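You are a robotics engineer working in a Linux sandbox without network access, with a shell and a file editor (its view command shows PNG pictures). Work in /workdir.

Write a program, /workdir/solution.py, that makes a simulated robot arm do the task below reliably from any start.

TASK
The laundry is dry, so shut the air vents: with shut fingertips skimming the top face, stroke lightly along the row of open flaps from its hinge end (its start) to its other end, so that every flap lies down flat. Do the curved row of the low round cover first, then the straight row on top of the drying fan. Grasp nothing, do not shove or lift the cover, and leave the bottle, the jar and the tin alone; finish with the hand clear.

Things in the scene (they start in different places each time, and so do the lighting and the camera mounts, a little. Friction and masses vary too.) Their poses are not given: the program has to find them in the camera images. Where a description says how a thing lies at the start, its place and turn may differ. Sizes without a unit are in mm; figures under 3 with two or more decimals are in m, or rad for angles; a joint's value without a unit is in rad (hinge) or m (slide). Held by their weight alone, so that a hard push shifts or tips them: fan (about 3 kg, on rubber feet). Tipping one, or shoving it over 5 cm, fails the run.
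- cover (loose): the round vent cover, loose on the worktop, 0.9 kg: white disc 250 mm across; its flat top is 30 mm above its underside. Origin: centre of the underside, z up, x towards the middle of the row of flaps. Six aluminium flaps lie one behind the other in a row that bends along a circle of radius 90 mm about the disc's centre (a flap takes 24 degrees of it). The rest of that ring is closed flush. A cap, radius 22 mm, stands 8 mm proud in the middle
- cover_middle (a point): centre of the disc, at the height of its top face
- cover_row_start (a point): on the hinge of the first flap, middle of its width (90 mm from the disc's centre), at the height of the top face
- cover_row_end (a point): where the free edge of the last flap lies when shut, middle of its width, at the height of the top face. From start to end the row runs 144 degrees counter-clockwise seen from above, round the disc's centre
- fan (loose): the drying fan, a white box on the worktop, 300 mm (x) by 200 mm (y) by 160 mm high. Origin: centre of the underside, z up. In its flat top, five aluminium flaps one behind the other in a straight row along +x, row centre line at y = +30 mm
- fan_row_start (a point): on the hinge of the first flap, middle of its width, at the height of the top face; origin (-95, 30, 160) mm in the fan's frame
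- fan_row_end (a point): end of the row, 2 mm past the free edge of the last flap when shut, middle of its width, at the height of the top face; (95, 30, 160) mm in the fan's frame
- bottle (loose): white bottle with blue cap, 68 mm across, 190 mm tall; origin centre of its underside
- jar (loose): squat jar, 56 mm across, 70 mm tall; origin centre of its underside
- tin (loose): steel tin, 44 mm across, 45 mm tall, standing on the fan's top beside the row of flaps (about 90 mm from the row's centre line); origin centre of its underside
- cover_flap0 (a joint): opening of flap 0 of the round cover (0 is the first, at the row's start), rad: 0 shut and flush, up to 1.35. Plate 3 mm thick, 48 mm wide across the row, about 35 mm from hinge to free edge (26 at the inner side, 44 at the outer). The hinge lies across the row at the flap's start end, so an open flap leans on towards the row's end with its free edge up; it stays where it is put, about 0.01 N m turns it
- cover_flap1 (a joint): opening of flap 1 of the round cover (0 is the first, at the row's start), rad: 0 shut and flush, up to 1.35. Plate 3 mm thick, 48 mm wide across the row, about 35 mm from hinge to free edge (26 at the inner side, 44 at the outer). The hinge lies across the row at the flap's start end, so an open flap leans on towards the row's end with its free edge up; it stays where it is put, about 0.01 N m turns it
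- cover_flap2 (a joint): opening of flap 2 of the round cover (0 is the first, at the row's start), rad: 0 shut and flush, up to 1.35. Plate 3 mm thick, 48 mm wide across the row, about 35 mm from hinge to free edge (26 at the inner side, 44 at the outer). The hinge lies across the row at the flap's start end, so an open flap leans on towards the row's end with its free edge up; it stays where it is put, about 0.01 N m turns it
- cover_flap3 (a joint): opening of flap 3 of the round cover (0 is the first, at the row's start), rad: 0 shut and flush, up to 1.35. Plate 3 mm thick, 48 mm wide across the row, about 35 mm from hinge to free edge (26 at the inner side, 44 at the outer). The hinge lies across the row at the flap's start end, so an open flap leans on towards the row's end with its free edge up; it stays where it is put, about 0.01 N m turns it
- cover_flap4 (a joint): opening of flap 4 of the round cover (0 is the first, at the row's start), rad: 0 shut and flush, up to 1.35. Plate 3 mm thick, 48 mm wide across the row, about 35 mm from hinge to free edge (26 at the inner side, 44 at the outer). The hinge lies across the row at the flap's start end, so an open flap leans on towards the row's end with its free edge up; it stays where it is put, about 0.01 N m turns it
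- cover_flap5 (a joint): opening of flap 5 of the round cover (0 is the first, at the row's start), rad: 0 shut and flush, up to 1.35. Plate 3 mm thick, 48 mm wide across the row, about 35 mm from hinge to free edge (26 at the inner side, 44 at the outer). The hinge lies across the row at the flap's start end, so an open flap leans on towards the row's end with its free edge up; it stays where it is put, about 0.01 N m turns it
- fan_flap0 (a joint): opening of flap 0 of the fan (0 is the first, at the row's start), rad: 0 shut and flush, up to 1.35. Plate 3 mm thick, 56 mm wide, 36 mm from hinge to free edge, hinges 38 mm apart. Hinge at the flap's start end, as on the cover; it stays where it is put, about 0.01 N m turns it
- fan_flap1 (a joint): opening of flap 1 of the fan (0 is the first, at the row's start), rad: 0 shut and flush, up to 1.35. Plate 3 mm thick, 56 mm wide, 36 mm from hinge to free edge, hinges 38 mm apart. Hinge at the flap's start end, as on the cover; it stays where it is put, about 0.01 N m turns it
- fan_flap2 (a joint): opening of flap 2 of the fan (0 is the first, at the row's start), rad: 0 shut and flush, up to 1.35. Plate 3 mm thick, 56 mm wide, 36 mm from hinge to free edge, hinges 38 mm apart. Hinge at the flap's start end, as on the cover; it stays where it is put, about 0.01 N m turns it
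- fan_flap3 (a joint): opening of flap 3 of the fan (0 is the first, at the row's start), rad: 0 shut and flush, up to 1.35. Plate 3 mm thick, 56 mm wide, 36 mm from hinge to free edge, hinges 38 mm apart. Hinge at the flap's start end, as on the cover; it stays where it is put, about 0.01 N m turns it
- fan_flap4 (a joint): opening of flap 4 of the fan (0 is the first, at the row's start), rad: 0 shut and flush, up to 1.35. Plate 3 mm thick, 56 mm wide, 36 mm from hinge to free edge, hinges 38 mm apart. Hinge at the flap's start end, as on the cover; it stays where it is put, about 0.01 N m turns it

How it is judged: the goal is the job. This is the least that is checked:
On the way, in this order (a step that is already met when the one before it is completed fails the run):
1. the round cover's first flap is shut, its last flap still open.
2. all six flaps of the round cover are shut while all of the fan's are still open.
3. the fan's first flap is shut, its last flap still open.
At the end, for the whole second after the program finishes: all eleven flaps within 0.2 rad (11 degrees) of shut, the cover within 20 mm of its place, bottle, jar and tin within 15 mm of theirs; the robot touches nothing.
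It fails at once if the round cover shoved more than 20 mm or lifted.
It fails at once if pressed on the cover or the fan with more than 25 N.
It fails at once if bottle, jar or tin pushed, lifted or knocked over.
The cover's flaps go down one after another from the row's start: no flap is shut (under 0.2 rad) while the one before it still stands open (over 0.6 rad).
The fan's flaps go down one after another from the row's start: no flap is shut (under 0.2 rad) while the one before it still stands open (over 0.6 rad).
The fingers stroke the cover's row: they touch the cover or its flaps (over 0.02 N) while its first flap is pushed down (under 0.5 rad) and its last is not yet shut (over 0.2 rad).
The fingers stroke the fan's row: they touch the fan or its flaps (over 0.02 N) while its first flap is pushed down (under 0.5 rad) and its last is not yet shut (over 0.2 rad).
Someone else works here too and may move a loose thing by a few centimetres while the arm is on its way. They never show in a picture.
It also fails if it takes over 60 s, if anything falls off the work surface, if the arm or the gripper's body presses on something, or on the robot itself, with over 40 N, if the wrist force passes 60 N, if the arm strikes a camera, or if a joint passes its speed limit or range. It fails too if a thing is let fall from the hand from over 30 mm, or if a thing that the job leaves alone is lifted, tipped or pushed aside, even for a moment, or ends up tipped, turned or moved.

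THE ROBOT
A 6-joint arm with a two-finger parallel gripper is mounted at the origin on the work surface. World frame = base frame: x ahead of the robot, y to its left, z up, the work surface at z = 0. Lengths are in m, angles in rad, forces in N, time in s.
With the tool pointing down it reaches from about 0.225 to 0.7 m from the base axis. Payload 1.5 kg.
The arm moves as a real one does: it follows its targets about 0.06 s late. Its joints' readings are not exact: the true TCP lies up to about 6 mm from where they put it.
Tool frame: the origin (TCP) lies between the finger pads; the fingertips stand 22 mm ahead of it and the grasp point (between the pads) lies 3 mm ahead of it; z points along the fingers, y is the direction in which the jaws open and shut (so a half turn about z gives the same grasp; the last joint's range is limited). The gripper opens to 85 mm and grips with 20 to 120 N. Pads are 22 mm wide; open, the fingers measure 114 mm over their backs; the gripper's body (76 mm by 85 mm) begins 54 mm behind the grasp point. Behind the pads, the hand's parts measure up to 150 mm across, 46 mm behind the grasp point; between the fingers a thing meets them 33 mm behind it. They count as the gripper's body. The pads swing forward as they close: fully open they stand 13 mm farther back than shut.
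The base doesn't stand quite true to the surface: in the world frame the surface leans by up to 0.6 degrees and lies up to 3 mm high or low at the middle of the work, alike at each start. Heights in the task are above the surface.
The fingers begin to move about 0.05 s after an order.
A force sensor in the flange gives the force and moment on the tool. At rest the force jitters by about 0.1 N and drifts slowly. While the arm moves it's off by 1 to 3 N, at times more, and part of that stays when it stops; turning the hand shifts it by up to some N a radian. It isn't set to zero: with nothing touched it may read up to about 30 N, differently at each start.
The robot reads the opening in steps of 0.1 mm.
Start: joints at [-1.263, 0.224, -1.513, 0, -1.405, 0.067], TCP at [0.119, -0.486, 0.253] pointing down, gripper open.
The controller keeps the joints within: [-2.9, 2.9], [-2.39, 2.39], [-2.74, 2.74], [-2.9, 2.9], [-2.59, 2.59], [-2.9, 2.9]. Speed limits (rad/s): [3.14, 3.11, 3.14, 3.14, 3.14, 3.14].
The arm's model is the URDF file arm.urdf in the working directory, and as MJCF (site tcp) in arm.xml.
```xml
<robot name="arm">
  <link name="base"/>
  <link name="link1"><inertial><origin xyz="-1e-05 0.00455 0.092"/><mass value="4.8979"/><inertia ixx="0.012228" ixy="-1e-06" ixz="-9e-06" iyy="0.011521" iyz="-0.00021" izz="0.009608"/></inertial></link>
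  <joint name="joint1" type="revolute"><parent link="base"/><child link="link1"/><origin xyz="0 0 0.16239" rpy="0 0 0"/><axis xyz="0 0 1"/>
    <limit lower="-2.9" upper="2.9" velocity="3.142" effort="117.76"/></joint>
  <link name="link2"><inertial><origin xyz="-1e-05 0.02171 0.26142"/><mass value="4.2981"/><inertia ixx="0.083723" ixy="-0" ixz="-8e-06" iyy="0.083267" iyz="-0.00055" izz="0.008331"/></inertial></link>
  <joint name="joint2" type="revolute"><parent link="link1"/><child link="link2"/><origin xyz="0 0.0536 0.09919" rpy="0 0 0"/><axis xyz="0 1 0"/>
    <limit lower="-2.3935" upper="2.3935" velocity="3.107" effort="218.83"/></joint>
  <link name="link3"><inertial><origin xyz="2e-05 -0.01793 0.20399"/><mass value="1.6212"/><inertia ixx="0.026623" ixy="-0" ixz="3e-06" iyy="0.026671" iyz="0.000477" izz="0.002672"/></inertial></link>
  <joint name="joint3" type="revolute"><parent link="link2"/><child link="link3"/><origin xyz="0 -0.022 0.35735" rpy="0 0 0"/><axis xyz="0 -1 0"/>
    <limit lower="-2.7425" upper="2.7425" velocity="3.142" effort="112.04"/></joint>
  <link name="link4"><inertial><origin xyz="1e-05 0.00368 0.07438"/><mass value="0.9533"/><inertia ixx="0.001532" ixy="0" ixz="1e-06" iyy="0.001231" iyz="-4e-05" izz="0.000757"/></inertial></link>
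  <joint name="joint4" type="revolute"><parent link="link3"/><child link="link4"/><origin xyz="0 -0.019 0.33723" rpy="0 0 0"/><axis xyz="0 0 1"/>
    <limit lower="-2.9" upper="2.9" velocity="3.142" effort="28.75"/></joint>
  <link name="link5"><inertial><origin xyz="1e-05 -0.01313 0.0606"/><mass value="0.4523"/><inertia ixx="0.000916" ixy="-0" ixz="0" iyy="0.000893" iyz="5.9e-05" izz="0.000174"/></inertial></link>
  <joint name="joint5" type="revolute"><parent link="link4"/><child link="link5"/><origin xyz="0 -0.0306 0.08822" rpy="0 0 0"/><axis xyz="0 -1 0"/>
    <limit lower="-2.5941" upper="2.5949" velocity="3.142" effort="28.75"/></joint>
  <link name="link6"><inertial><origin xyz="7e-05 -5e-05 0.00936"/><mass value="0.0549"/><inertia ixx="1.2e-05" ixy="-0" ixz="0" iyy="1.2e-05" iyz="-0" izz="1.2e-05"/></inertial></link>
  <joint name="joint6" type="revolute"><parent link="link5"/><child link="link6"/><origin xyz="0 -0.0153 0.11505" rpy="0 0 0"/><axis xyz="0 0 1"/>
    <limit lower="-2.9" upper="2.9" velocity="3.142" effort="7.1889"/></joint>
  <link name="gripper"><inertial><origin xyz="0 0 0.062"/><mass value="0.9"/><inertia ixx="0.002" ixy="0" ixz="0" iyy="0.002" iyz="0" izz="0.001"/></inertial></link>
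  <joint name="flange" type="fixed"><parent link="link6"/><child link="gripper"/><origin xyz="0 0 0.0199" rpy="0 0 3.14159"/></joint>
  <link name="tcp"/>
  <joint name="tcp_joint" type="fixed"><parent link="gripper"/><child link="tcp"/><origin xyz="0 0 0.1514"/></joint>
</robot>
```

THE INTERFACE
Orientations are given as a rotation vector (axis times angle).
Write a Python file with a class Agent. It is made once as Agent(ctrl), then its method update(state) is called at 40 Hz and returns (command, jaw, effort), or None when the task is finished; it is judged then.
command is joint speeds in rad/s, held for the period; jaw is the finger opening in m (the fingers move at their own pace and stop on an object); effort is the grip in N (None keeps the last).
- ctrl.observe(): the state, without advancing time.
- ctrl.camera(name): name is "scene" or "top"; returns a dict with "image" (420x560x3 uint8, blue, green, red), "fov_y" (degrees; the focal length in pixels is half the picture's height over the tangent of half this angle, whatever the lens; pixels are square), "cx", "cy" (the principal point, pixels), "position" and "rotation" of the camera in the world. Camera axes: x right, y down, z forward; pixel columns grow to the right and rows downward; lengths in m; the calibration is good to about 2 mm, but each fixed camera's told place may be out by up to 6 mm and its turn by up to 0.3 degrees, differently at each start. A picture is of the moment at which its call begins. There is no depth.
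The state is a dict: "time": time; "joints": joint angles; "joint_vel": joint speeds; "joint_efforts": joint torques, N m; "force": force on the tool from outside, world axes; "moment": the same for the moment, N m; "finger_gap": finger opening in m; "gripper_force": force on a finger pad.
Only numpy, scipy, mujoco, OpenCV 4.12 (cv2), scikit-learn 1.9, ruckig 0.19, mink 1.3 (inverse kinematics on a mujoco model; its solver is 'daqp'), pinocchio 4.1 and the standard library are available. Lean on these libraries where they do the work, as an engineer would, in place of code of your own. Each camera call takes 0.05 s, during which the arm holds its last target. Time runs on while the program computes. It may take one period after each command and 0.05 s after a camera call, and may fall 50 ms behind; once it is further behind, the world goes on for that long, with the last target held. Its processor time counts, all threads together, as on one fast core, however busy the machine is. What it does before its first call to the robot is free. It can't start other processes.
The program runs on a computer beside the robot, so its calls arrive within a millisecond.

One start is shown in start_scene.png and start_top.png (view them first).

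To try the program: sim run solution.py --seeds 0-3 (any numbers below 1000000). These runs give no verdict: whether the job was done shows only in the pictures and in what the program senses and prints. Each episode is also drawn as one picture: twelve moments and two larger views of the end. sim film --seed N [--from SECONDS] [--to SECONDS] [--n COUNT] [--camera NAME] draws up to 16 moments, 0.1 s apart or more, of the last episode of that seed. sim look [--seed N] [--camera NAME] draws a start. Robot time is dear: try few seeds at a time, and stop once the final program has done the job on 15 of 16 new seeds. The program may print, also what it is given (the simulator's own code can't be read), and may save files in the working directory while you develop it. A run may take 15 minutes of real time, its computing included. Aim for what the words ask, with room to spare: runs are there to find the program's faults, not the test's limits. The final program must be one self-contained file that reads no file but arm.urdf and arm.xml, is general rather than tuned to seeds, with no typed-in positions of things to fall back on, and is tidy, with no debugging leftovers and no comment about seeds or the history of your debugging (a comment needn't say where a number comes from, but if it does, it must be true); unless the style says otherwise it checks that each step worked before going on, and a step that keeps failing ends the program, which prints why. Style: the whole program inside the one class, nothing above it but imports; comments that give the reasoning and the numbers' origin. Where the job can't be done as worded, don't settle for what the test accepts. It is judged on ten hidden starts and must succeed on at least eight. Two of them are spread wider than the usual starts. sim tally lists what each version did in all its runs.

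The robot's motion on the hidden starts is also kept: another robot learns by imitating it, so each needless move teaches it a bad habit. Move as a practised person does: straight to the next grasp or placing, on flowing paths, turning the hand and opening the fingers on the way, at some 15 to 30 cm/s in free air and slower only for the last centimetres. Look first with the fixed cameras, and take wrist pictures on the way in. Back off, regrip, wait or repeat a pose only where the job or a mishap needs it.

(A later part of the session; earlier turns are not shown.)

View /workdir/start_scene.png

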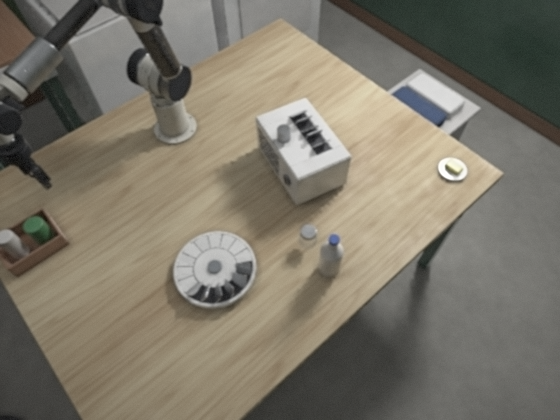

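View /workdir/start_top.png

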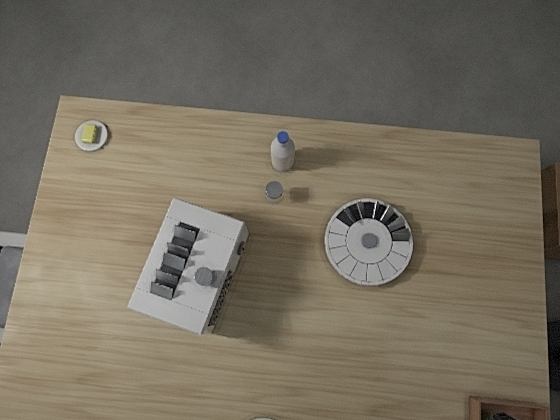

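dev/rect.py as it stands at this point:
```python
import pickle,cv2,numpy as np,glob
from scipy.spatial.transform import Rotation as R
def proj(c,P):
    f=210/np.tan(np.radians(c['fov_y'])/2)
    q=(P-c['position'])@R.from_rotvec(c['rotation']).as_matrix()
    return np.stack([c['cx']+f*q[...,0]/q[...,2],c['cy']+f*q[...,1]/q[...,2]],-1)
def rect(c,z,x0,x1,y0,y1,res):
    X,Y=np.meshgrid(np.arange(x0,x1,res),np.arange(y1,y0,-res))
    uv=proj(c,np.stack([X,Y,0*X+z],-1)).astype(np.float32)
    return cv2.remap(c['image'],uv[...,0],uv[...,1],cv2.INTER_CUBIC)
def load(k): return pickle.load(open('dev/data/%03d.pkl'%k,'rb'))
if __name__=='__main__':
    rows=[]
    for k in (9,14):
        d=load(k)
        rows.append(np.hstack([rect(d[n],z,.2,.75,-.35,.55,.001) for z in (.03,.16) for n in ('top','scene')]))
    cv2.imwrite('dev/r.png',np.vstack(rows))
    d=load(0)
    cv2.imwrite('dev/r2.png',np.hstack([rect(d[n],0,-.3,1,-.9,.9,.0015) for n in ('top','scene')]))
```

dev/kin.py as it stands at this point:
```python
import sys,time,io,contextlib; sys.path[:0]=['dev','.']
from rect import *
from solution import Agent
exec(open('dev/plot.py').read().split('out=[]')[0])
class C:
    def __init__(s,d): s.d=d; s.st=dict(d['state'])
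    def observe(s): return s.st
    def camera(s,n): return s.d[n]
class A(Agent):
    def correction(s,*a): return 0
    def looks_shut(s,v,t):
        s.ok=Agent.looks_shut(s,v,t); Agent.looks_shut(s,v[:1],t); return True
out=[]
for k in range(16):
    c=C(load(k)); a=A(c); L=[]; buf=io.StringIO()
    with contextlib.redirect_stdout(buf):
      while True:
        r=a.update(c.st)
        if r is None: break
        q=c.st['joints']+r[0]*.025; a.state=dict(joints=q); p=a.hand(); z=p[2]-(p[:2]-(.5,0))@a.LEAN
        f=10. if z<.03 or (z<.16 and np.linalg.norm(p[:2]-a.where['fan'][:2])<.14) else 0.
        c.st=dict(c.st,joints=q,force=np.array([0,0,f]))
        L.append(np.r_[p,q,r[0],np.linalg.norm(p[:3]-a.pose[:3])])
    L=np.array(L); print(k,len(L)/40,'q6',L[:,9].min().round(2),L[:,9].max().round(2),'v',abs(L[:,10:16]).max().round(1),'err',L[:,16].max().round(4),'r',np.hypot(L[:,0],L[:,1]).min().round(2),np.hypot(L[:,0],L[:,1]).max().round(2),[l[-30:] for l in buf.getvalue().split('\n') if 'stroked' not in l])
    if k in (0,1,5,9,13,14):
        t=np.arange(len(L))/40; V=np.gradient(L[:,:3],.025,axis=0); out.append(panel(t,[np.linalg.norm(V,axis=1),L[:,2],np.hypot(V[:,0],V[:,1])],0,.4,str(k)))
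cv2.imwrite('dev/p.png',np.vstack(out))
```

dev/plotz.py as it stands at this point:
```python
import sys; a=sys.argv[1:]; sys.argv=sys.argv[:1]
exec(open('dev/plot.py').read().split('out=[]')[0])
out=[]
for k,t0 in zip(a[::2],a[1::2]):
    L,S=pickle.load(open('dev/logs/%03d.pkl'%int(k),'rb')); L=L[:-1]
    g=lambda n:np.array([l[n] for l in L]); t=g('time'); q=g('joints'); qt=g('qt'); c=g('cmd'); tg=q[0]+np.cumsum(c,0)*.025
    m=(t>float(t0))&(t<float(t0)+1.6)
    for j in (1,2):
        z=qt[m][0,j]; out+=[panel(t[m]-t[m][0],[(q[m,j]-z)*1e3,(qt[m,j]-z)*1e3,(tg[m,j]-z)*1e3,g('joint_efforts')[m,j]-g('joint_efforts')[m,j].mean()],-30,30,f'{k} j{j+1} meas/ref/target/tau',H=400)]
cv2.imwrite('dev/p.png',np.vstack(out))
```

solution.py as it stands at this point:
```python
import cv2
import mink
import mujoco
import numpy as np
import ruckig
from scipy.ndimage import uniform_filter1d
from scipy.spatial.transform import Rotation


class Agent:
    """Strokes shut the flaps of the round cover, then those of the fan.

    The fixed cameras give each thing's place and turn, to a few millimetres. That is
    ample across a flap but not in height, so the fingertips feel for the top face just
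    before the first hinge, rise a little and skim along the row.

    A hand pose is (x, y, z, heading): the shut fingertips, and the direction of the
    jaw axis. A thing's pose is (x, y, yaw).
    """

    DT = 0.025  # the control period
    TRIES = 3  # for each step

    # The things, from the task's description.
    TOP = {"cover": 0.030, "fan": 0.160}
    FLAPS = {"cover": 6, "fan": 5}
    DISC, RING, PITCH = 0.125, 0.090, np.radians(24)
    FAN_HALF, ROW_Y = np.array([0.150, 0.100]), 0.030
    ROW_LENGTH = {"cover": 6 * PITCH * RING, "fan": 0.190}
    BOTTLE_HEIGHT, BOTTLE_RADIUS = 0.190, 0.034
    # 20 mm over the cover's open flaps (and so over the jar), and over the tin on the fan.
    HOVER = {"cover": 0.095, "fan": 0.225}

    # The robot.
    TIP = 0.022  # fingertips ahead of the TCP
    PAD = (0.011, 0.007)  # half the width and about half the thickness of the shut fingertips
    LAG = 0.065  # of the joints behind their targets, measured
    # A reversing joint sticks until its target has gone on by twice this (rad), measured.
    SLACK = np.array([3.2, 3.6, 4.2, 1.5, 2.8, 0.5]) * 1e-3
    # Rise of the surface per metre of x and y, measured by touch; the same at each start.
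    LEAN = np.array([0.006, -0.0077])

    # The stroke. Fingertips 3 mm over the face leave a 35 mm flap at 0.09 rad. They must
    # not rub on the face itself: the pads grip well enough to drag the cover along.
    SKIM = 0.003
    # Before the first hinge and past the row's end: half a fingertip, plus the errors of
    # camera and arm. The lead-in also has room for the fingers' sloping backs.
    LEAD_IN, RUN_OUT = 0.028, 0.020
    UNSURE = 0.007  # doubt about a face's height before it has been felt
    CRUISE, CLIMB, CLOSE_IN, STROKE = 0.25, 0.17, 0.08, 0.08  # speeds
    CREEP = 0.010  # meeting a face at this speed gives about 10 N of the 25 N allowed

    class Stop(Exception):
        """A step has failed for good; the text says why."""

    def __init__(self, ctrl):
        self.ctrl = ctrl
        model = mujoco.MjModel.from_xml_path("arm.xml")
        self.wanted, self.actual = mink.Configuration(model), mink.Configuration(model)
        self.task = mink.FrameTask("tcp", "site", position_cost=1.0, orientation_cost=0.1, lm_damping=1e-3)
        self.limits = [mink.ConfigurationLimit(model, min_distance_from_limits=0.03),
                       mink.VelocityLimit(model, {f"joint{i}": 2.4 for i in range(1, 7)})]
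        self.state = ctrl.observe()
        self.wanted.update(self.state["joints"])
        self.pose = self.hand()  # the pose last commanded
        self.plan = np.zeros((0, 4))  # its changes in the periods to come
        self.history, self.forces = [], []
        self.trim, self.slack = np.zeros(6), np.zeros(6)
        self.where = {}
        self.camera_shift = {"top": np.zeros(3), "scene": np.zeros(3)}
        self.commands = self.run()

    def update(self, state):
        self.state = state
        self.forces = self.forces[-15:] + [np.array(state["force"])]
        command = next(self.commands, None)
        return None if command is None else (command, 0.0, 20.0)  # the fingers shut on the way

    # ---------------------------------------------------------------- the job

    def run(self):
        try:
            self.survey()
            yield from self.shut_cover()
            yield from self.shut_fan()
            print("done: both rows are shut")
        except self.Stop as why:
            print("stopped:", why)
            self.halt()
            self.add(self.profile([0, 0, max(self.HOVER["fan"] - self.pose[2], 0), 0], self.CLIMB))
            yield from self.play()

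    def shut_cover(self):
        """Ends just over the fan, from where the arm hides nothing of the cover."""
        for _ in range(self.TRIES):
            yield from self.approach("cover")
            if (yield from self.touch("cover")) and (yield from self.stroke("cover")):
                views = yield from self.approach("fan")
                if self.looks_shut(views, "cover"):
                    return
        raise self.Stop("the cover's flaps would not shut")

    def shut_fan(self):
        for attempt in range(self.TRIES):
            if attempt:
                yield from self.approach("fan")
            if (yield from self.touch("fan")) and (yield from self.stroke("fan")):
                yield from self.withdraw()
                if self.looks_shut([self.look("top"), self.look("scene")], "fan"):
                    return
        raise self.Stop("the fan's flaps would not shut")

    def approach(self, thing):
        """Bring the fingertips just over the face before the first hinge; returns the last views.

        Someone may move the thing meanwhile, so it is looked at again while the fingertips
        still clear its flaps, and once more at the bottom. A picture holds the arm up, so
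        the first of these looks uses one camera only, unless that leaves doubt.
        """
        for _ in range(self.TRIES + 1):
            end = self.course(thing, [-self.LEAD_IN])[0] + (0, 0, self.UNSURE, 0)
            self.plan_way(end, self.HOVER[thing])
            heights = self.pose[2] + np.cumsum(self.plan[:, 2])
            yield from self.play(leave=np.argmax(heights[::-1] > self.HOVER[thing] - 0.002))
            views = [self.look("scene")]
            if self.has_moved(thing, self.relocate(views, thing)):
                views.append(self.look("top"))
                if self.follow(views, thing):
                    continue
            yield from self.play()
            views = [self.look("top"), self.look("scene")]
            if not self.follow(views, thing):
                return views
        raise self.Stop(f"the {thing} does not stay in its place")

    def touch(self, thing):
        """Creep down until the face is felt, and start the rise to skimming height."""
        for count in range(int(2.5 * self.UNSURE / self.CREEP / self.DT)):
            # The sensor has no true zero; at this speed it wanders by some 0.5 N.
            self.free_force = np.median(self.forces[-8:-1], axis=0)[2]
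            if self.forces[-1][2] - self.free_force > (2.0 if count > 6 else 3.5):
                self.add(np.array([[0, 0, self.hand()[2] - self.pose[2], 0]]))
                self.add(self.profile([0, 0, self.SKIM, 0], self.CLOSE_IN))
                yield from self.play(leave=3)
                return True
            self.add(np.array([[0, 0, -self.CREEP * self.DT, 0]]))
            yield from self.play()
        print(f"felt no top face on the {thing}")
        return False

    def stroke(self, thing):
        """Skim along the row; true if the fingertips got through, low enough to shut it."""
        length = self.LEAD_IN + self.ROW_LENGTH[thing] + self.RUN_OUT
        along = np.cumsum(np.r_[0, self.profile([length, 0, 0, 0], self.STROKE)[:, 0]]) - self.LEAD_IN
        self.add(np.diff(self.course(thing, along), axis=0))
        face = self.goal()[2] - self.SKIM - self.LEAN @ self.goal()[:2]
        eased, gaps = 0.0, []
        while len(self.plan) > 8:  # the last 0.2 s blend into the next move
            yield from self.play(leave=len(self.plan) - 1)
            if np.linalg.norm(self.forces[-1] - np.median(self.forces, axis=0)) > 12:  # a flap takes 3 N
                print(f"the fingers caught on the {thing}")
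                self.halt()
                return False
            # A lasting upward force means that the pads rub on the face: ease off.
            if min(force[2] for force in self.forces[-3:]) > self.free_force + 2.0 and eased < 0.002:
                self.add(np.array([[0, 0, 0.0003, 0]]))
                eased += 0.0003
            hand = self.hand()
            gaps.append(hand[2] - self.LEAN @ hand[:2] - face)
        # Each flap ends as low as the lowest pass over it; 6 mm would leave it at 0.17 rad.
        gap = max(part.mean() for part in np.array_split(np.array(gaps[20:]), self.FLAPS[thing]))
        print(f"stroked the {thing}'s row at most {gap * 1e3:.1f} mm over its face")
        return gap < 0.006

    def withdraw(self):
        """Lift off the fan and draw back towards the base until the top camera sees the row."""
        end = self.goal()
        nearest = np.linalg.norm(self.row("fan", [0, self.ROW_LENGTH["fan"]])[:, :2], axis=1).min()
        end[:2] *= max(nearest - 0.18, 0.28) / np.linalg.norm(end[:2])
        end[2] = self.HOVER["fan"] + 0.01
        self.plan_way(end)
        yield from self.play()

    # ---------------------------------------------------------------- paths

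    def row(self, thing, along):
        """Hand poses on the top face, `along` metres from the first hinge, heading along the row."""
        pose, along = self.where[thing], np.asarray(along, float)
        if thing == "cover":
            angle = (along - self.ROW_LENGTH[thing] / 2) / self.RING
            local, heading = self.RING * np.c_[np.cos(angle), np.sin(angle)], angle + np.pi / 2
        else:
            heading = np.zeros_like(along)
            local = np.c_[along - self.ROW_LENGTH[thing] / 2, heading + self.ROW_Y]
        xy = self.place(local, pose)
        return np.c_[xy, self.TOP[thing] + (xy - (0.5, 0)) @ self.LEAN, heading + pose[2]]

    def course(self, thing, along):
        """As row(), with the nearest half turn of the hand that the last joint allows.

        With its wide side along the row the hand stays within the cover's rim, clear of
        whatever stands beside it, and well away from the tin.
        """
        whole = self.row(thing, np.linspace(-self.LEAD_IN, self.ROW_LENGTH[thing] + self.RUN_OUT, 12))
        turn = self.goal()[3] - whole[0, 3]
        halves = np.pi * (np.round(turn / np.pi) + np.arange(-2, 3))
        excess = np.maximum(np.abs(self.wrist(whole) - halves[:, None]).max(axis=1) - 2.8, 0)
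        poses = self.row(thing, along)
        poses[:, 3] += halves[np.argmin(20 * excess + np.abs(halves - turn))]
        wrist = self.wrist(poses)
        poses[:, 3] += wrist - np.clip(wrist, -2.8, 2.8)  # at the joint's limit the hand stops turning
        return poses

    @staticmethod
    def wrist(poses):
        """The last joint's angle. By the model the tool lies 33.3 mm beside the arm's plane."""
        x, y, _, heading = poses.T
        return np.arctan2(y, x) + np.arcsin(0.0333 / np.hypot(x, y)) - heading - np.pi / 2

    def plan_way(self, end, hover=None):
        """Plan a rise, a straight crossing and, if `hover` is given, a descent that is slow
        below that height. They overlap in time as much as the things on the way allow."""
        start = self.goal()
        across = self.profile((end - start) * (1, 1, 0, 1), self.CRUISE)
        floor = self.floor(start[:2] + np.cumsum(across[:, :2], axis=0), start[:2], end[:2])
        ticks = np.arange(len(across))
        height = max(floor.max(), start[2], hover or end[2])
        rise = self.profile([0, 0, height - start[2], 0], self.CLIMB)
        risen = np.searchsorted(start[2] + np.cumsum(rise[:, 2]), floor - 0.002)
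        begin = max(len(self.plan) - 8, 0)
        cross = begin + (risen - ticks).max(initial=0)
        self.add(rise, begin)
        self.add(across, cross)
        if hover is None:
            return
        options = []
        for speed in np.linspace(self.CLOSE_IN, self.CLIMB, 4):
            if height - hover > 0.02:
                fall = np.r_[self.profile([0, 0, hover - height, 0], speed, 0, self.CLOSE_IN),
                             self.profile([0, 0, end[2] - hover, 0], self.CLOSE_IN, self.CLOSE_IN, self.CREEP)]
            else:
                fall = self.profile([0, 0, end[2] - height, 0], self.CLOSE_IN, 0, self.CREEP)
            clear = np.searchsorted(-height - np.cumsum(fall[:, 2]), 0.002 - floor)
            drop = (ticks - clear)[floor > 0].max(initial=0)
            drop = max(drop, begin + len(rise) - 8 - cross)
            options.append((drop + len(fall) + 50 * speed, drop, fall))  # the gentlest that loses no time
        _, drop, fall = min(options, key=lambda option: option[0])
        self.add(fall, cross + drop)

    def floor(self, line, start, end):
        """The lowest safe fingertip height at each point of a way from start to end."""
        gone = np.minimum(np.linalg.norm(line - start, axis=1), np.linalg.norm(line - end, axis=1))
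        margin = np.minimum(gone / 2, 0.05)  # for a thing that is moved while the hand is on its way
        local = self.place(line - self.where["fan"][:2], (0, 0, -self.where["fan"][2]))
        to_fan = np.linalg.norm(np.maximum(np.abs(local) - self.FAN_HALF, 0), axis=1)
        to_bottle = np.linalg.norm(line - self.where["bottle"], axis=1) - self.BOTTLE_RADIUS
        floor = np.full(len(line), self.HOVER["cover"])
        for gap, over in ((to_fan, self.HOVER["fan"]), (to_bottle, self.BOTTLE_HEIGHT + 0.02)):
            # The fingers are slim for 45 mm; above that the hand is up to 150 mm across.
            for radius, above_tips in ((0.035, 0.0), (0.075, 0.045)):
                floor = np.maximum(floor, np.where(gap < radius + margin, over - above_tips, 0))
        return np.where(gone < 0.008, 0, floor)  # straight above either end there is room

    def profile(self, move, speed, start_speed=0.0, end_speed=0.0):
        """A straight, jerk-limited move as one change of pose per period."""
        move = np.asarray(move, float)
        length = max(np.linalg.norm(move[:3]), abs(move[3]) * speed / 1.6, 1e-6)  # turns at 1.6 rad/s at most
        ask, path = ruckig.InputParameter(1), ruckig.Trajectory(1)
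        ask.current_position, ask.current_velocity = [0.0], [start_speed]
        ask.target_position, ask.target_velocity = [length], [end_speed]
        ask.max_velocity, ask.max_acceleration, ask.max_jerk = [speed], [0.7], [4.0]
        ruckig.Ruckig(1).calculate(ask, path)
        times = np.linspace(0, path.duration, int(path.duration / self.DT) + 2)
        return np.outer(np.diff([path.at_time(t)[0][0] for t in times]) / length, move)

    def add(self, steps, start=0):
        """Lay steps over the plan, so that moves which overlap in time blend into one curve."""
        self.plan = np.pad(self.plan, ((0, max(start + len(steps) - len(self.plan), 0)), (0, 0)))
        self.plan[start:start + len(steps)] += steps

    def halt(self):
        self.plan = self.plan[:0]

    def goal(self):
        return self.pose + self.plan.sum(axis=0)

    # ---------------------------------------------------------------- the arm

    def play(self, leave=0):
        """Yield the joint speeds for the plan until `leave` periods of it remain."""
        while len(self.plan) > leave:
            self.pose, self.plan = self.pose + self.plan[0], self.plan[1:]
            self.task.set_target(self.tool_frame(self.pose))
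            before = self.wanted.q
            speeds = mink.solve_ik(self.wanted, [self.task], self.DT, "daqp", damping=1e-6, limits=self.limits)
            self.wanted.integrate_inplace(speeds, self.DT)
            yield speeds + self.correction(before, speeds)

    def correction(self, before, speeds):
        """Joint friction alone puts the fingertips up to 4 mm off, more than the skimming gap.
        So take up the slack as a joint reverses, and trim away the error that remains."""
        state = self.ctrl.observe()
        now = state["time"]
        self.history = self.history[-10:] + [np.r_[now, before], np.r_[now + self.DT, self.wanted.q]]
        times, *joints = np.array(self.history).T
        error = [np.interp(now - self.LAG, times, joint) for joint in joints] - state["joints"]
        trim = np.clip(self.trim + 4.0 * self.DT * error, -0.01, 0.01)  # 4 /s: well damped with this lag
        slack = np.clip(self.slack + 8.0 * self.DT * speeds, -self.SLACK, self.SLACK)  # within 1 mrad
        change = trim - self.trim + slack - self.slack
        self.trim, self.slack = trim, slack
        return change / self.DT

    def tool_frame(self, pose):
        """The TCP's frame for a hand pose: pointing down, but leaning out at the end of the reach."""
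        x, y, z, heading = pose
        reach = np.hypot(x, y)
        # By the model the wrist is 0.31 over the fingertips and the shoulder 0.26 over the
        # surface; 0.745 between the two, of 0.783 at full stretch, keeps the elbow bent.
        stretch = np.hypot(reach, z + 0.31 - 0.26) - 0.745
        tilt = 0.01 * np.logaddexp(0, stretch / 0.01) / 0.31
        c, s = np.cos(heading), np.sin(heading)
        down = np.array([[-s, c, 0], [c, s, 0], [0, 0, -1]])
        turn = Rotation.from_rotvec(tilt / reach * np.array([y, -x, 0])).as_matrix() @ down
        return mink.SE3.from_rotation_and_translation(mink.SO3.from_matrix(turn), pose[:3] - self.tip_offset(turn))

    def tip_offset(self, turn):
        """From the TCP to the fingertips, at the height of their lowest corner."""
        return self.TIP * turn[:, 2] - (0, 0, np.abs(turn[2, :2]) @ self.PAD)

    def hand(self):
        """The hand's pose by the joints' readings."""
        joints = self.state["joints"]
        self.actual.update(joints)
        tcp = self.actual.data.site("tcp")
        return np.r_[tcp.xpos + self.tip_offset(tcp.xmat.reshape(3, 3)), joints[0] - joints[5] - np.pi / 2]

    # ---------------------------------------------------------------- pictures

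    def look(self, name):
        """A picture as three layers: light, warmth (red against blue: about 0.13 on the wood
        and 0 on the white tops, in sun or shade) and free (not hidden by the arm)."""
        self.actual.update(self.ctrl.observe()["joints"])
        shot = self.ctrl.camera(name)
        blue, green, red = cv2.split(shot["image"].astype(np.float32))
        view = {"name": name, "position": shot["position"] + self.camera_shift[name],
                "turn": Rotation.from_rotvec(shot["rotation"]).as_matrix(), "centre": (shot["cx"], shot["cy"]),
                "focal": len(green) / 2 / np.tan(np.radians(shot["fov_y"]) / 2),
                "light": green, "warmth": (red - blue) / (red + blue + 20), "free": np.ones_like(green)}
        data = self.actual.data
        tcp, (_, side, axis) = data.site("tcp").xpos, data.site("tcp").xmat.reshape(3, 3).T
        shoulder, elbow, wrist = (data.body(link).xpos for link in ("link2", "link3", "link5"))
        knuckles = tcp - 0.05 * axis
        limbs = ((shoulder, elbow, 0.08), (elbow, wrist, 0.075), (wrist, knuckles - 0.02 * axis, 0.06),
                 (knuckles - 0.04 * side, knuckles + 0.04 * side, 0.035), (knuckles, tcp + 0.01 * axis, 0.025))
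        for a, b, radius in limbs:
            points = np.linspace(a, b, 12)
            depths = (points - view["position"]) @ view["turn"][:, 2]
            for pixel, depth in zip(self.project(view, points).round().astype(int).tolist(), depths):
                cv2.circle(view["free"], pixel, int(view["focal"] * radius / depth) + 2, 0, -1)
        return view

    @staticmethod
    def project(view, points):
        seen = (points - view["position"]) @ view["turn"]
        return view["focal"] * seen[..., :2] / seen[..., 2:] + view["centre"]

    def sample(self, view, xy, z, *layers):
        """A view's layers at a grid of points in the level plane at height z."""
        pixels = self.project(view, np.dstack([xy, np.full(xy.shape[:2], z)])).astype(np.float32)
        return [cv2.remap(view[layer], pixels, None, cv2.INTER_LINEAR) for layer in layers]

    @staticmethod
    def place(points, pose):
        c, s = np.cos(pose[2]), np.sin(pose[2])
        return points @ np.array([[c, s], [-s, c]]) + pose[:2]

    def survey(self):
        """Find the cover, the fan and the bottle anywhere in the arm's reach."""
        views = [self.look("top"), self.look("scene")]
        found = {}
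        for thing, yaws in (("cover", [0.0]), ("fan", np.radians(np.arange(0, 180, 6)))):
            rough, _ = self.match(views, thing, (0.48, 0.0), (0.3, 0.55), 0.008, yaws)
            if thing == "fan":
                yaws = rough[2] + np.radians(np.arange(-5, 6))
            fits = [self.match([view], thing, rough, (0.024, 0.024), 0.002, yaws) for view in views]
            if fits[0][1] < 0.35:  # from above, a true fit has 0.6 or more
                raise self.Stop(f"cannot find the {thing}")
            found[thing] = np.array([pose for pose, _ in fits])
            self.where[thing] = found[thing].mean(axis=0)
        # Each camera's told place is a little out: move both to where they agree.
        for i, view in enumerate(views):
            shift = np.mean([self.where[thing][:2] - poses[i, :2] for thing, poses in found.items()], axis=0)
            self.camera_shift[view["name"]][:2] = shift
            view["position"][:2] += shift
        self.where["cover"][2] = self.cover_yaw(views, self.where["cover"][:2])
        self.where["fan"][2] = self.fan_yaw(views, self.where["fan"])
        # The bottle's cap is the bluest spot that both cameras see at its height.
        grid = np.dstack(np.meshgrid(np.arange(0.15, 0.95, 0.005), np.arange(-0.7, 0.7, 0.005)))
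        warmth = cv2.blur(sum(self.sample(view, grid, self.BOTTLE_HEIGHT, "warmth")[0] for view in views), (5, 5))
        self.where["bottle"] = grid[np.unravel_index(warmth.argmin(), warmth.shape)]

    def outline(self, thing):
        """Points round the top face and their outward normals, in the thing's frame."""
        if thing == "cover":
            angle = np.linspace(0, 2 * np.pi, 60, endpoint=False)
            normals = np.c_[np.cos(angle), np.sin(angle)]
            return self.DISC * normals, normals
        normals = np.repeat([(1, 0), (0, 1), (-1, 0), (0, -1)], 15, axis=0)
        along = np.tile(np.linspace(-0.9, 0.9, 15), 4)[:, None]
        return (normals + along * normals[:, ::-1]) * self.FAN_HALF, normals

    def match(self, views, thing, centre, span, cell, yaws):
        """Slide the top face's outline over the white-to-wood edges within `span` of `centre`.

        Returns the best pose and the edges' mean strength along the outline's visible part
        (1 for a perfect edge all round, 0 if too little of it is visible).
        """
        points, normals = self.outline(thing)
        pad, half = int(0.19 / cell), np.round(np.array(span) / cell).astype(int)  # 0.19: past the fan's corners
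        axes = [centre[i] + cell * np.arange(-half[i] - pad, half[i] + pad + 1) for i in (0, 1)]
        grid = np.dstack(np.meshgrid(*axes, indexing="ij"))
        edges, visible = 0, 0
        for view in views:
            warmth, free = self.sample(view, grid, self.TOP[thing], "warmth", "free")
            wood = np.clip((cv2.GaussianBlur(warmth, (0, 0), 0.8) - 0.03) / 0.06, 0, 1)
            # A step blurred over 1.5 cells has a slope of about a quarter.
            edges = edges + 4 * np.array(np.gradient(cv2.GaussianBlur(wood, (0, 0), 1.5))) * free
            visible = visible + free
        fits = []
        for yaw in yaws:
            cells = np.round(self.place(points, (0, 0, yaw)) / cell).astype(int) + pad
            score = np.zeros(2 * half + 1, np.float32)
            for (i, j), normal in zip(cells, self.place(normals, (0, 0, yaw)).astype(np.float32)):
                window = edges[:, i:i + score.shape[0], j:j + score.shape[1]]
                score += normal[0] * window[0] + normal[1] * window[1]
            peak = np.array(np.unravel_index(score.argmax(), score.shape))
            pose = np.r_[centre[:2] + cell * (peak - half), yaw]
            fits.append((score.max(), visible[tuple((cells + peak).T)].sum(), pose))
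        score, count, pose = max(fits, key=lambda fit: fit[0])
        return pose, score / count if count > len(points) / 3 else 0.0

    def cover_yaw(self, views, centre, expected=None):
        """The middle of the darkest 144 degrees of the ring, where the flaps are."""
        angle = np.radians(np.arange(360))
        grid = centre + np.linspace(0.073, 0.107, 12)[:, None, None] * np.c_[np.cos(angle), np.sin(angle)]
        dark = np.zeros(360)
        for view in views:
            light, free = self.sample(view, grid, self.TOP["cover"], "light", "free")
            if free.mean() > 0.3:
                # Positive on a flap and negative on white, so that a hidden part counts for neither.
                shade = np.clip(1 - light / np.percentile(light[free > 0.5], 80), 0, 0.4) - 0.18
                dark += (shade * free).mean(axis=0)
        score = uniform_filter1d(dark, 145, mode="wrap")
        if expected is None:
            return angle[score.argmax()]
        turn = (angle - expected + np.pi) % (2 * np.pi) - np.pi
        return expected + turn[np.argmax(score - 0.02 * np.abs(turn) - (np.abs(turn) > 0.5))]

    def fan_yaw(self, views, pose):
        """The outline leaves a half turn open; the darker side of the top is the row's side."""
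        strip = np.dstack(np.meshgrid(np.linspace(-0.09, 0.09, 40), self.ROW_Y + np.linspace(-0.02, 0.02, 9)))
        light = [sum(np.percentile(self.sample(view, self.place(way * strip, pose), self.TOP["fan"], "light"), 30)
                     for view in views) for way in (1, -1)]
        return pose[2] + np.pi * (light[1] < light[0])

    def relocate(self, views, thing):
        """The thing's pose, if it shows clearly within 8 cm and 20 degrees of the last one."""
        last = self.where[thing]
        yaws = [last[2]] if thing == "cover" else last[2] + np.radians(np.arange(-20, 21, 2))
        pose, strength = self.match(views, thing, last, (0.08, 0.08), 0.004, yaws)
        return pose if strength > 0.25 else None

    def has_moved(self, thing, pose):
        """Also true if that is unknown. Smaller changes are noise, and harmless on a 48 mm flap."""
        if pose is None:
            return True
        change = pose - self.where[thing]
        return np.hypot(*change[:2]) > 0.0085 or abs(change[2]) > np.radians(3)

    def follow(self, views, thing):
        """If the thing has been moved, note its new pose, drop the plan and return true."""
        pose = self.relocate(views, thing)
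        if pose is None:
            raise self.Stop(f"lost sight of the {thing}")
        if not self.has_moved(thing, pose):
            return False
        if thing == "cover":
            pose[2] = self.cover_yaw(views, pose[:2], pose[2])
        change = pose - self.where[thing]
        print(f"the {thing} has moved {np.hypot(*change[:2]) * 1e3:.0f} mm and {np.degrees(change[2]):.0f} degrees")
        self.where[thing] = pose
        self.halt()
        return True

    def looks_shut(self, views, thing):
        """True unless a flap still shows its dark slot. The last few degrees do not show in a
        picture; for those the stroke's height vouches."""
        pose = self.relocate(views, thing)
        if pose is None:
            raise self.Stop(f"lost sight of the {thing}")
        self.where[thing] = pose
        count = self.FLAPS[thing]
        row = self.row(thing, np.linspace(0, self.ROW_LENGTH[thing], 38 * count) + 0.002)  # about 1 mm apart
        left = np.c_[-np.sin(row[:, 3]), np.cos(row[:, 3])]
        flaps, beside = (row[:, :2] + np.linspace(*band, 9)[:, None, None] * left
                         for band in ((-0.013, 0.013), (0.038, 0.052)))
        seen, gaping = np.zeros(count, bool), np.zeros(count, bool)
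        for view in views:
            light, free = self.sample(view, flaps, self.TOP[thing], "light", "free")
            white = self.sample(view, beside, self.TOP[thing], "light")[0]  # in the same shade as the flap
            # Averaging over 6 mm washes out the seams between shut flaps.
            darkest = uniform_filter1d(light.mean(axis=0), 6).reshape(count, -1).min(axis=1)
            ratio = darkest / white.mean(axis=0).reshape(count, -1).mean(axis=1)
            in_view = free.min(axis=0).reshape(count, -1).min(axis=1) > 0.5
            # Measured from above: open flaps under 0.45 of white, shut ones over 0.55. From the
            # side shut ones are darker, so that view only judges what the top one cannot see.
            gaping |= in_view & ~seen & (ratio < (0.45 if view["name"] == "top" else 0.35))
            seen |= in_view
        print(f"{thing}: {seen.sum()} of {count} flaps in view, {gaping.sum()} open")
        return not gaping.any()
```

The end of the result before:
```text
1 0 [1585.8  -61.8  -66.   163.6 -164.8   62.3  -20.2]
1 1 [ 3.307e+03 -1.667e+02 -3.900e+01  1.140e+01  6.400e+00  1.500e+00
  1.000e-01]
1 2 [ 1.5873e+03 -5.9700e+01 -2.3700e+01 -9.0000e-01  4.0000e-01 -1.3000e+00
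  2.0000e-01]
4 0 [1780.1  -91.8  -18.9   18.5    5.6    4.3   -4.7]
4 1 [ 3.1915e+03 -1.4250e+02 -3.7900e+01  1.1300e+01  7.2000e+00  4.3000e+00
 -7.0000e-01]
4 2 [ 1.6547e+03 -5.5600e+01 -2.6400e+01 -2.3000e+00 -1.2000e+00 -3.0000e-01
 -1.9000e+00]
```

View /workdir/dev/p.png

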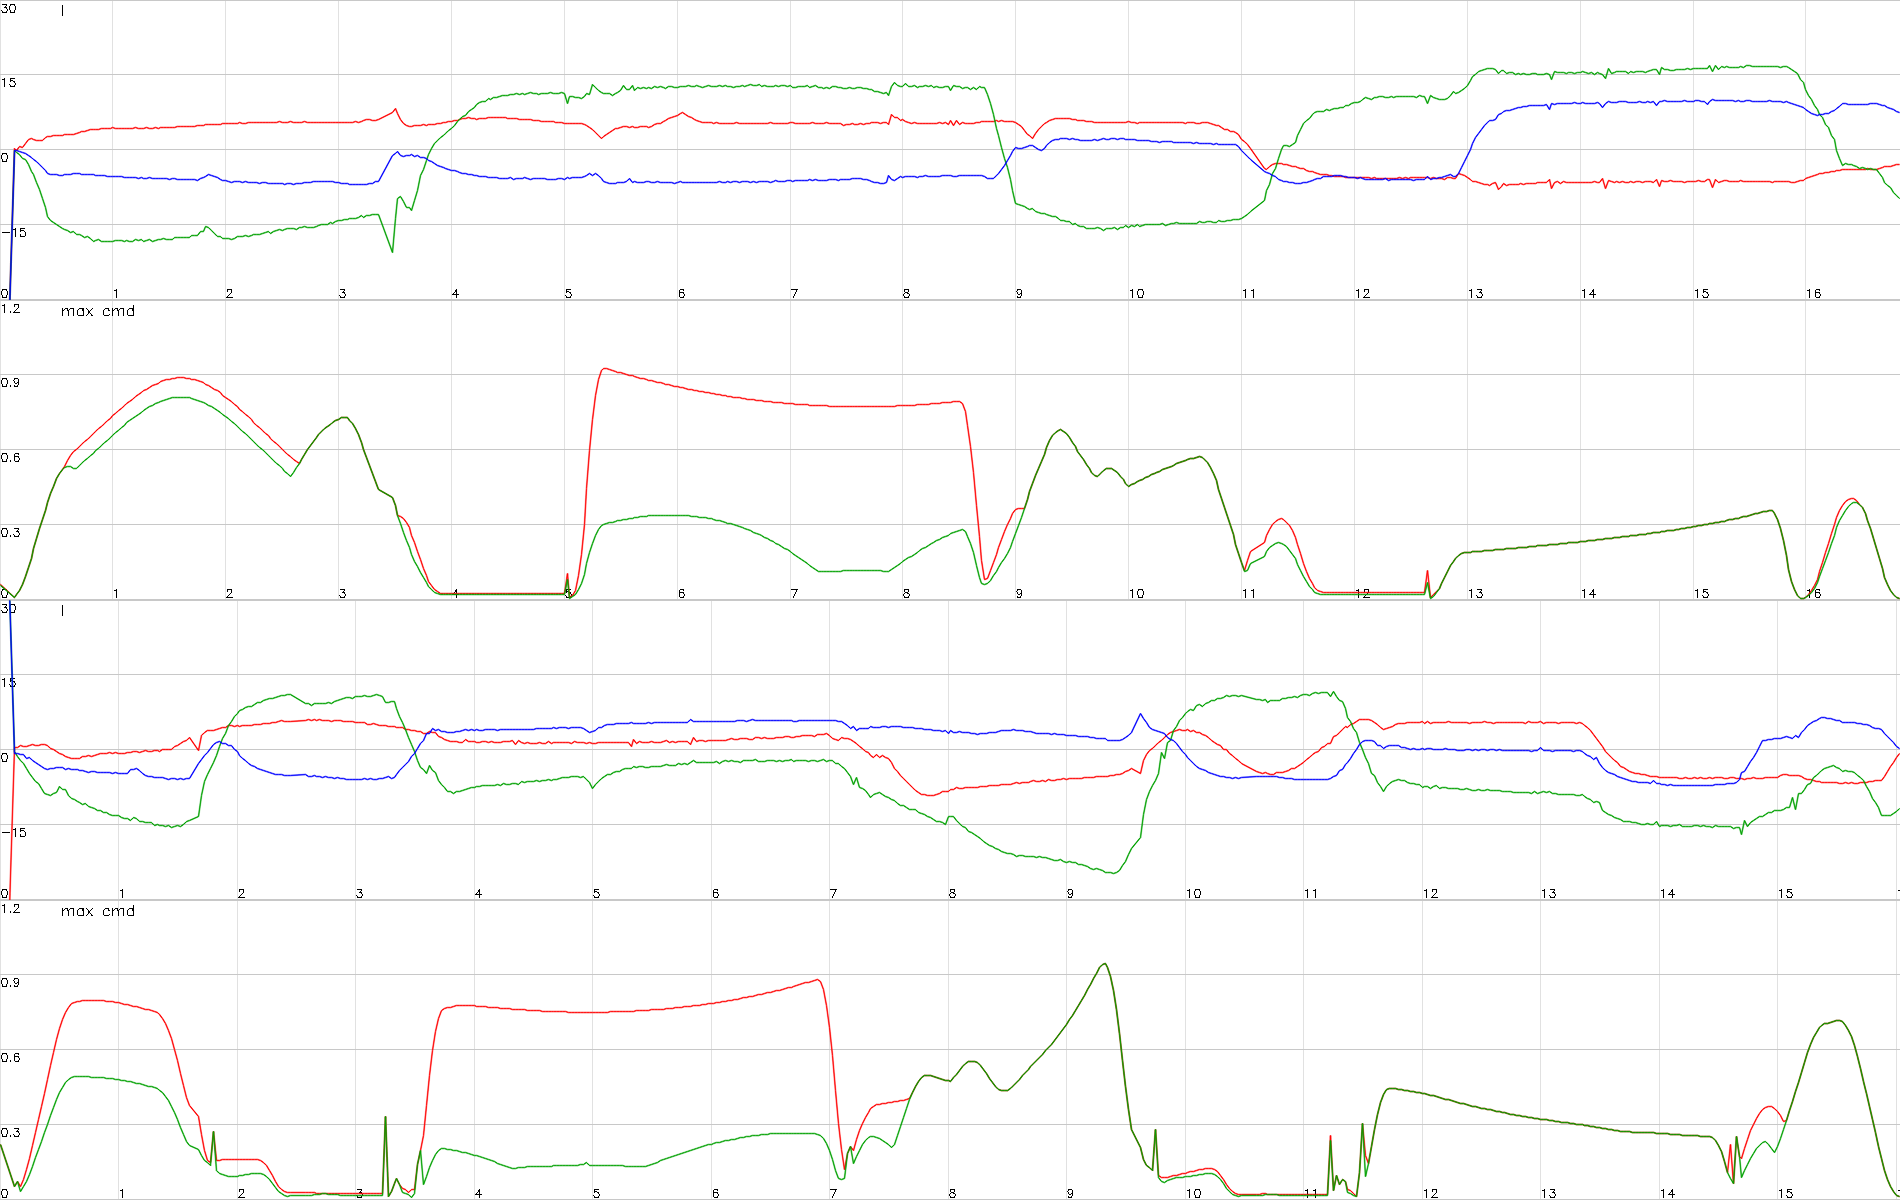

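```bash
cd /workdir; python3 - <<'E'
s=open('solution.py').read()
def rep(a,b):
    global s
    assert s.count(a)==1,a
    s=s.replace(a,b)
def between(a,b,new):
    global s
    i=s.index(a); j=s.index(b,i); s=s[:i]+new+s[j:]
rep("[0.006, -0.0077]","[0.0054, -0.0075]")
between("        trim = np.clip(self.trim + 4.0","        return change / self.DT","""        slack = np.clip(self.slack + 8.0 * self.DT * speeds, -self.SLACK, self.SLACK)  # within 1 mrad
        change = slack - self.slack + 4.0 * self.DT * error  # 4 /s: well damped with this lag
        if np.abs(speeds).max() < 0.3:
            # This slow, the arm's own controller works off friction at about 5 /s: hand over to it.
            change -= 5.0 * self.DT * self.trim
        change = np.clip(self.trim + change, -0.015, 0.015) - self.trim
        self.trim, self.slack = self.trim + change, slack
""")
between("""            views = [self.look("scene")]""","    def touch","""            views = [self.look("scene")]
            if not self.in_place(views, thing) and self.follow(views + [self.look("top")], thing):
                continue
            while len(self.plan) and not self.bumped(thing):
                yield from self.play(leave=len(self.plan) - 1)
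            if self.pose[2] > end[2] + 0.001:
                continue
            views = [self.look("top"), self.look("scene")]
            if not self.follow(views, thing):
                return views
        raise self.Stop(f"cannot get to the start of the {thing}'s row")

    def bumped(self, thing):
        \"\"\"If the force has jumped well beyond the 3 N that a flap takes, halt and return true.\"\"\"
        if np.linalg.norm(self.forces[-1] - np.median(self.forces, axis=0)) < 10:
            return False
        print(f"the fingers caught on the {thing}")
        self.halt()
        return True

""")
between("            if np.linalg.norm(self.forces[-1] - np.median(self.forces, axis=0)) > 12","                return False\n            # A lasting","            if len(gaps) > 4 and self.bumped(thing):  # before that, the touch is still being let off\n")
rep("""        floor = self.floor(start[:2] + np.cumsum(across[:, :2], axis=0), start[:2], end[:2])
""","""        # Bow out where the straight line comes near the 0.225 m that the arm needs round its base.
        line = start[:2] + np.cumsum(across[:, :2], axis=0)
        share = np.linalg.norm(line - start[:2], axis=1) / max(np.linalg.norm(end[:2] - start[:2]), 1e-6)
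        nearest = line[np.linalg.norm(line, axis=1).argmin()]
        bow = np.outer(4 * share * (1 - share), nearest * max(0.26 / np.linalg.norm(nearest) - 1, 0))
        across[:, :2] += np.diff(bow, axis=0, prepend=0)
        floor = self.floor(line + bow, start[:2], end[:2])
""")
rep("""            found[thing] = np.array([pose for pose, _ in fits])
""","""            if fits[1][1] < 0.25:  # glare on the wood can blind the scene camera
                fits[1] = fits[0]
            found[thing] = np.array([pose for pose, _ in fits])
""")
between("    def cover_yaw","    def fan_yaw",'''    def cover_yaw(self, views, centre, expected=None):
        """The middle of the darkest 144 degrees of the ring, where the flaps are.

        The hand may hide an end of the row. So the seams in the rest of the ring, which are
        spaced as the flaps are, set the exact angle, and a yaw near `expected` is favoured.
        """
        angle = np.radians(np.arange(360))
        grid = centre + np.linspace(0.073, 0.107, 12)[:, None, None] * np.c_[np.cos(angle), np.sin(angle)]
        dark, seams = np.zeros(360), np.zeros(360)
        for view in views:
            light, free = self.sample(view, grid, self.TOP["cover"], "light", "free")
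            if free.mean() > 0.1:
                light = light / np.percentile(light[free > 0.5], 80)
                # Positive on a flap and negative on white, so that a hidden part counts for neither.
                dark += ((np.clip(1 - light, 0, 0.4) - 0.18) * free).mean(axis=0)
                ring = light.mean(axis=0)
                dip = np.minimum(np.roll(ring, 4), np.roll(ring, -4)) - ring
                seams += np.clip(dip, 0, 0.2) * free.min(axis=0)
        score = uniform_filter1d(dark, 145, mode="wrap")
        if expected is None:
            expected = angle[score.argmax()]
        closed = np.cos(angle - expected) < np.cos(3.6 * self.PITCH)
        phase = np.angle((seams * closed) @ np.exp(15j * (angle - expected))) / 15  # 15 pitches to the ring
        turns = phase + self.PITCH * np.array([-1, 0, 1])
        fit = np.interp(expected + turns, angle, score, period=2 * np.pi) - 0.08 * np.abs(turns)
        return expected + turns[fit.argmax()]

''')
between("    def relocate","    def looks_shut",'''    def relocate(self, views, thing, span, degrees):
        """match() within `span` and `degrees` of the thing's last known pose."""
        last = self.where[thing]
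        turns = np.radians(np.arange(-degrees, degrees + 1, 2)) if thing == "fan" else np.zeros(1)
        return self.match(views, thing, last, (span, span), 0.004, last[2] + turns)

    def in_place(self, views, thing):
        """True if the thing shows where it was and fits nowhere else clearly better.
        A shift of up to a centimetre may pass, which the flaps' width allows."""
        here = self.relocate(views, thing, 0.004, 2)[1]
        return here > 0.25 and here > 0.85 * self.relocate(views, thing, 0.08, 20)[1]

    def follow(self, views, thing):
        """If the thing has been moved, note its new pose, drop the plan and return true."""
        if self.in_place(views, thing):
            return False
        self.halt()
        self.find_again(views, thing)
        return True

    def find_again(self, views, thing):
        pose, strength = self.relocate(views, thing, 0.08, 20)
        if strength < 0.25:
            raise self.Stop(f"lost sight of the {thing}")
        if thing == "cover":
            pose[2] = self.cover_yaw(views, pose[:2], pose[2])
        change = pose - self.where[thing]
        print(f"the {thing} has moved {np.hypot(*change[:2]) * 1e3:.0f} mm and {np.degrees(change[2]):.0f} degrees")
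        self.where[thing] = pose

''')
between("        pose = self.relocate(views, thing)\n        if pose is None","        count = self.FLAPS","        self.follow(views, thing)\n")
# one search serves both questions
between("    def follow","    def looks_shut",'''    def follow(self, views, thing):
        """If the thing has been moved, note its new pose, drop the plan and return true."""
        if self.in_place(views, thing):
            return False
        pose, strength = self.relocate(views, thing, 0.08, 20)
        if strength < 0.25:
            raise self.Stop(f"lost sight of the {thing}")
        if thing == "cover":
            pose[2] = self.cover_yaw(views, pose[:2], pose[2])
        change = pose - self.where[thing]
        print(f"the {thing} has moved {np.hypot(*change[:2]) * 1e3:.0f} mm and {np.degrees(change[2]):.0f} degrees")
        self.where[thing] = pose
        self.halt()
        return True

''')
between("            # Measured from above: open","            seen |= in_view","""            # Measured: an open flap is nearly always under 0.4 of white from above, a shut one
            # over 0.5. From the side the slot is often hidden, so that view only fills in.
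            gaping |= in_view & ~seen & (ratio < 0.4)
""")
open('solution.py','w').write(s)
E
cat > dev/an3.py <<'E'
import sys,pickle,io,contextlib,time; sys.path[:0]=['dev','.']
from rect import *
from solution import Agent
np.set_printoptions(linewidth=220,suppress=True)
class C:
    def __init__(s,S): s.S=S; s.i=0
    def observe(s): return s.S[s.i][1]
    def camera(s,n): assert s.S[s.i][0]==n; s.i+=1; return s.S[s.i-1][2]
rng=np.random.default_rng(0)
for k in map(int,sys.argv[1:]):
    L,S=pickle.load(open('dev/logs/%03d.pkl'%k,'rb')); c=C(S); a=Agent(c); a.survey(); c.i=0
    V=[a.look(s[0]) for s in S]; W={n:v.copy() for n,v in a.where.items()}
    for th,vs,one in(('cover',V[2:4] if k<4 else V[3:5],V[3 if k<4 else 2]),('fan',V[-4:-2],V[-3 if k<4 else -5])):
        t=time.process_time(); still=(a.in_place([one],th),a.in_place(vs,th)); t=time.process_time()-t; E=[]; miss=0
        for i in range(12):
            an=rng.uniform(0,6.3); d=rng.uniform(.015,.06); a.where[th]=W[th]+[d*np.cos(an),d*np.sin(an),np.radians(rng.uniform(-15,15))*(i%2)]
            miss+=a.in_place([one],th)
            with contextlib.redirect_stdout(io.StringIO()): a.follow(vs,th)
            e=a.where[th]-W[th]; E.append((np.hypot(*e[:2])*1e3,np.degrees(e[2])))
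        a.where[th]=W[th].copy(); E=np.array(E); print(k,th,still,'t %.3f'%t,'miss',miss,'mm',E[:,0].max().round(),'deg',E[:,1].round())
E
OMP_NUM_THREADS=1 python3 dev/an3.py 2 3 4 5 6 7 8 9; python3 dev/kin.py | cut -c1-70
```

```text
2 cover (np.True_, np.True_) t 0.011 miss 0 mm 3.0 deg [1. 1. 0. 1. 1. 1. 1. 1. 2. 1. 1. 2.]
2 fan (np.True_, np.True_) t 0.038 miss 0 mm 3.0 deg [ 0.  1.  0. -0.  0.  1.  0.  1.  0. -1.  0.  1.]
3 cover (np.True_, np.True_) t 0.013 miss 0 mm 3.0 deg [-0. -0. -0. -0.  0.  0. -1.  1.  0.  1.  0. -0.]
3 fan (np.True_, np.True_) t 0.051 miss 0 mm 3.0 deg [-2. -1.  0. -1.  0.  0.  0. -0.  0. -0.  0. -1.]
4 cover (np.True_, np.True_) t 0.009 miss 0 mm 3.0 deg [-2. -1. -1. -1. -1. -1.  0. -2. -0.  0. -2. -1.]
4 fan (np.True_, np.True_) t 0.025 miss 0 mm 3.0 deg [ 0.  0.  0.  1.  0.  0.  0.  1.  0. -1.  0.  1.]
5 cover (np.True_, np.True_) t 0.008 miss 0 mm 4.0 deg [-0. -1. -2. -1. -1. -1. -0. 24. -1. -2.  0. -2.]
5 fan (np.True_, np.True_) t 0.027 miss 0 mm 4.0 deg [ 0. -0.  0. -0.  0. -1.  0.  0.  0. -0.  0.  0.]
6 cover (np.True_, np.True_) t 0.008 miss 0 mm 3.0 deg [ 0.  0.  1. 25.  1. 24.  2.  1.  2.  1.  1. -0.]
6 fan (np.True_, np.True_) t 0.026 miss 0 mm 4.0 deg [ 0.  1.  0. -0.  0.  0.  0.  0.  0. -0.  0.  0.]
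7 cover (np.True_, np.True_) t 0.007 miss 0 mm 4.0 deg [ 1.  0.  0.  0. -1. -1.  1.  0. -0. -1.  1. -1.]
7 fan (np.True_, np.True_) t 0.026 miss 0 mm 3.0 deg [ 0.  1.  0. -0.  0.  0.  0. -0.  0.  1.  0. -1.]
8 cover (np.True_, np.True_) t 0.009 miss 0 mm 4.0 deg [-0.  1. -1.  1.  0. -2.  1. -0.  1. -0. -0. -0.]
8 fan (np.True_, np.True_) t 0.027 miss 0 mm 4.0 deg [ 0.  1.  0. -1.  0. -1.  0.  0.  0.  1.  0. -1.]
9 cover (np.True_, np.True_) t 0.009 miss 0 mm 4.0 deg [-2. 21. -2. 23. -1. -2. -2. -0. -1. -1. -2. -1.]
9 fan (np.True_, np.True_) t 0.026 miss 0 mm 18.0 deg [ 0. -1.  0.  1.  0.  1.  0.  1.  0. -0.  0.  1.]
0 16.925 q6 -2.75 1.32 v 1.0 err 0.0001 r 0.33 0.63 [': 6 of 6 flaps i
1 18.625 q6 -1.0 2.02 v 1.1 err 0.0001 r 0.32 0.7 [': 6 of 6 flaps in 
2 17.2 q6 -2.62 0.59 v 1.0 err 0.0001 r 0.35 0.75 [': 6 of 6 flaps in 
3 17.225 q6 -2.61 1.08 v 1.0 err 0.0001 r 0.32 0.71 [': 6 of 6 flaps i
4 17.2 q6 -0.2 2.74 v 1.2 err 0.0001 r 0.28 0.65 [': 6 of 6 flaps in v
5 18.175 q6 -2.75 1.57 v 1.1 err 0.0001 r 0.26 0.66 [': 6 of 6 flaps i
6 18.075 q6 -1.58 1.76 v 1.1 err 0.0001 r 0.44 0.69 [': 6 of 6 flaps i
7 18.475 q6 -2.27 0.57 v 1.1 err 0.0001 r 0.35 0.71 [': 6 of 6 flaps i
8 18.825 q6 -1.49 1.87 v 1.1 err 0.0001 r 0.29 0.67 [': 6 of 6 flaps i
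9 17.125 q6 -0.64 2.18 v 1.1 err 0.0001 r 0.44 0.67 [': 6 of 6 flaps i
10 15.4 q6 -0.49 2.37 v 1.7 err 0.0001 r 0.28 0.63 [': 6 of 6 flaps in
11 17.65 q6 -2.56 0.75 v 1.0 err 0.0001 r 0.3 0.66 [': 6 of 6 flaps in
12 16.425 q6 -2.8 0.08 v 1.0 err 0.0001 r 0.28 0.65 [': 6 of 6 flaps i
13 17.825 q6 -2.27 0.6 v 1.1 err 0.0001 r 0.38 0.74 [': 6 of 6 flaps i
14 18.55 q6 -1.22 2.11 v 1.0 err 0.0001 r 0.3 0.62 [': 6 of 6 flaps in
15 17.025 q6 -1.25 2.1 v 1.1 err 0.0001 r 0.35 0.58 [': 6 of 6 flaps i
```

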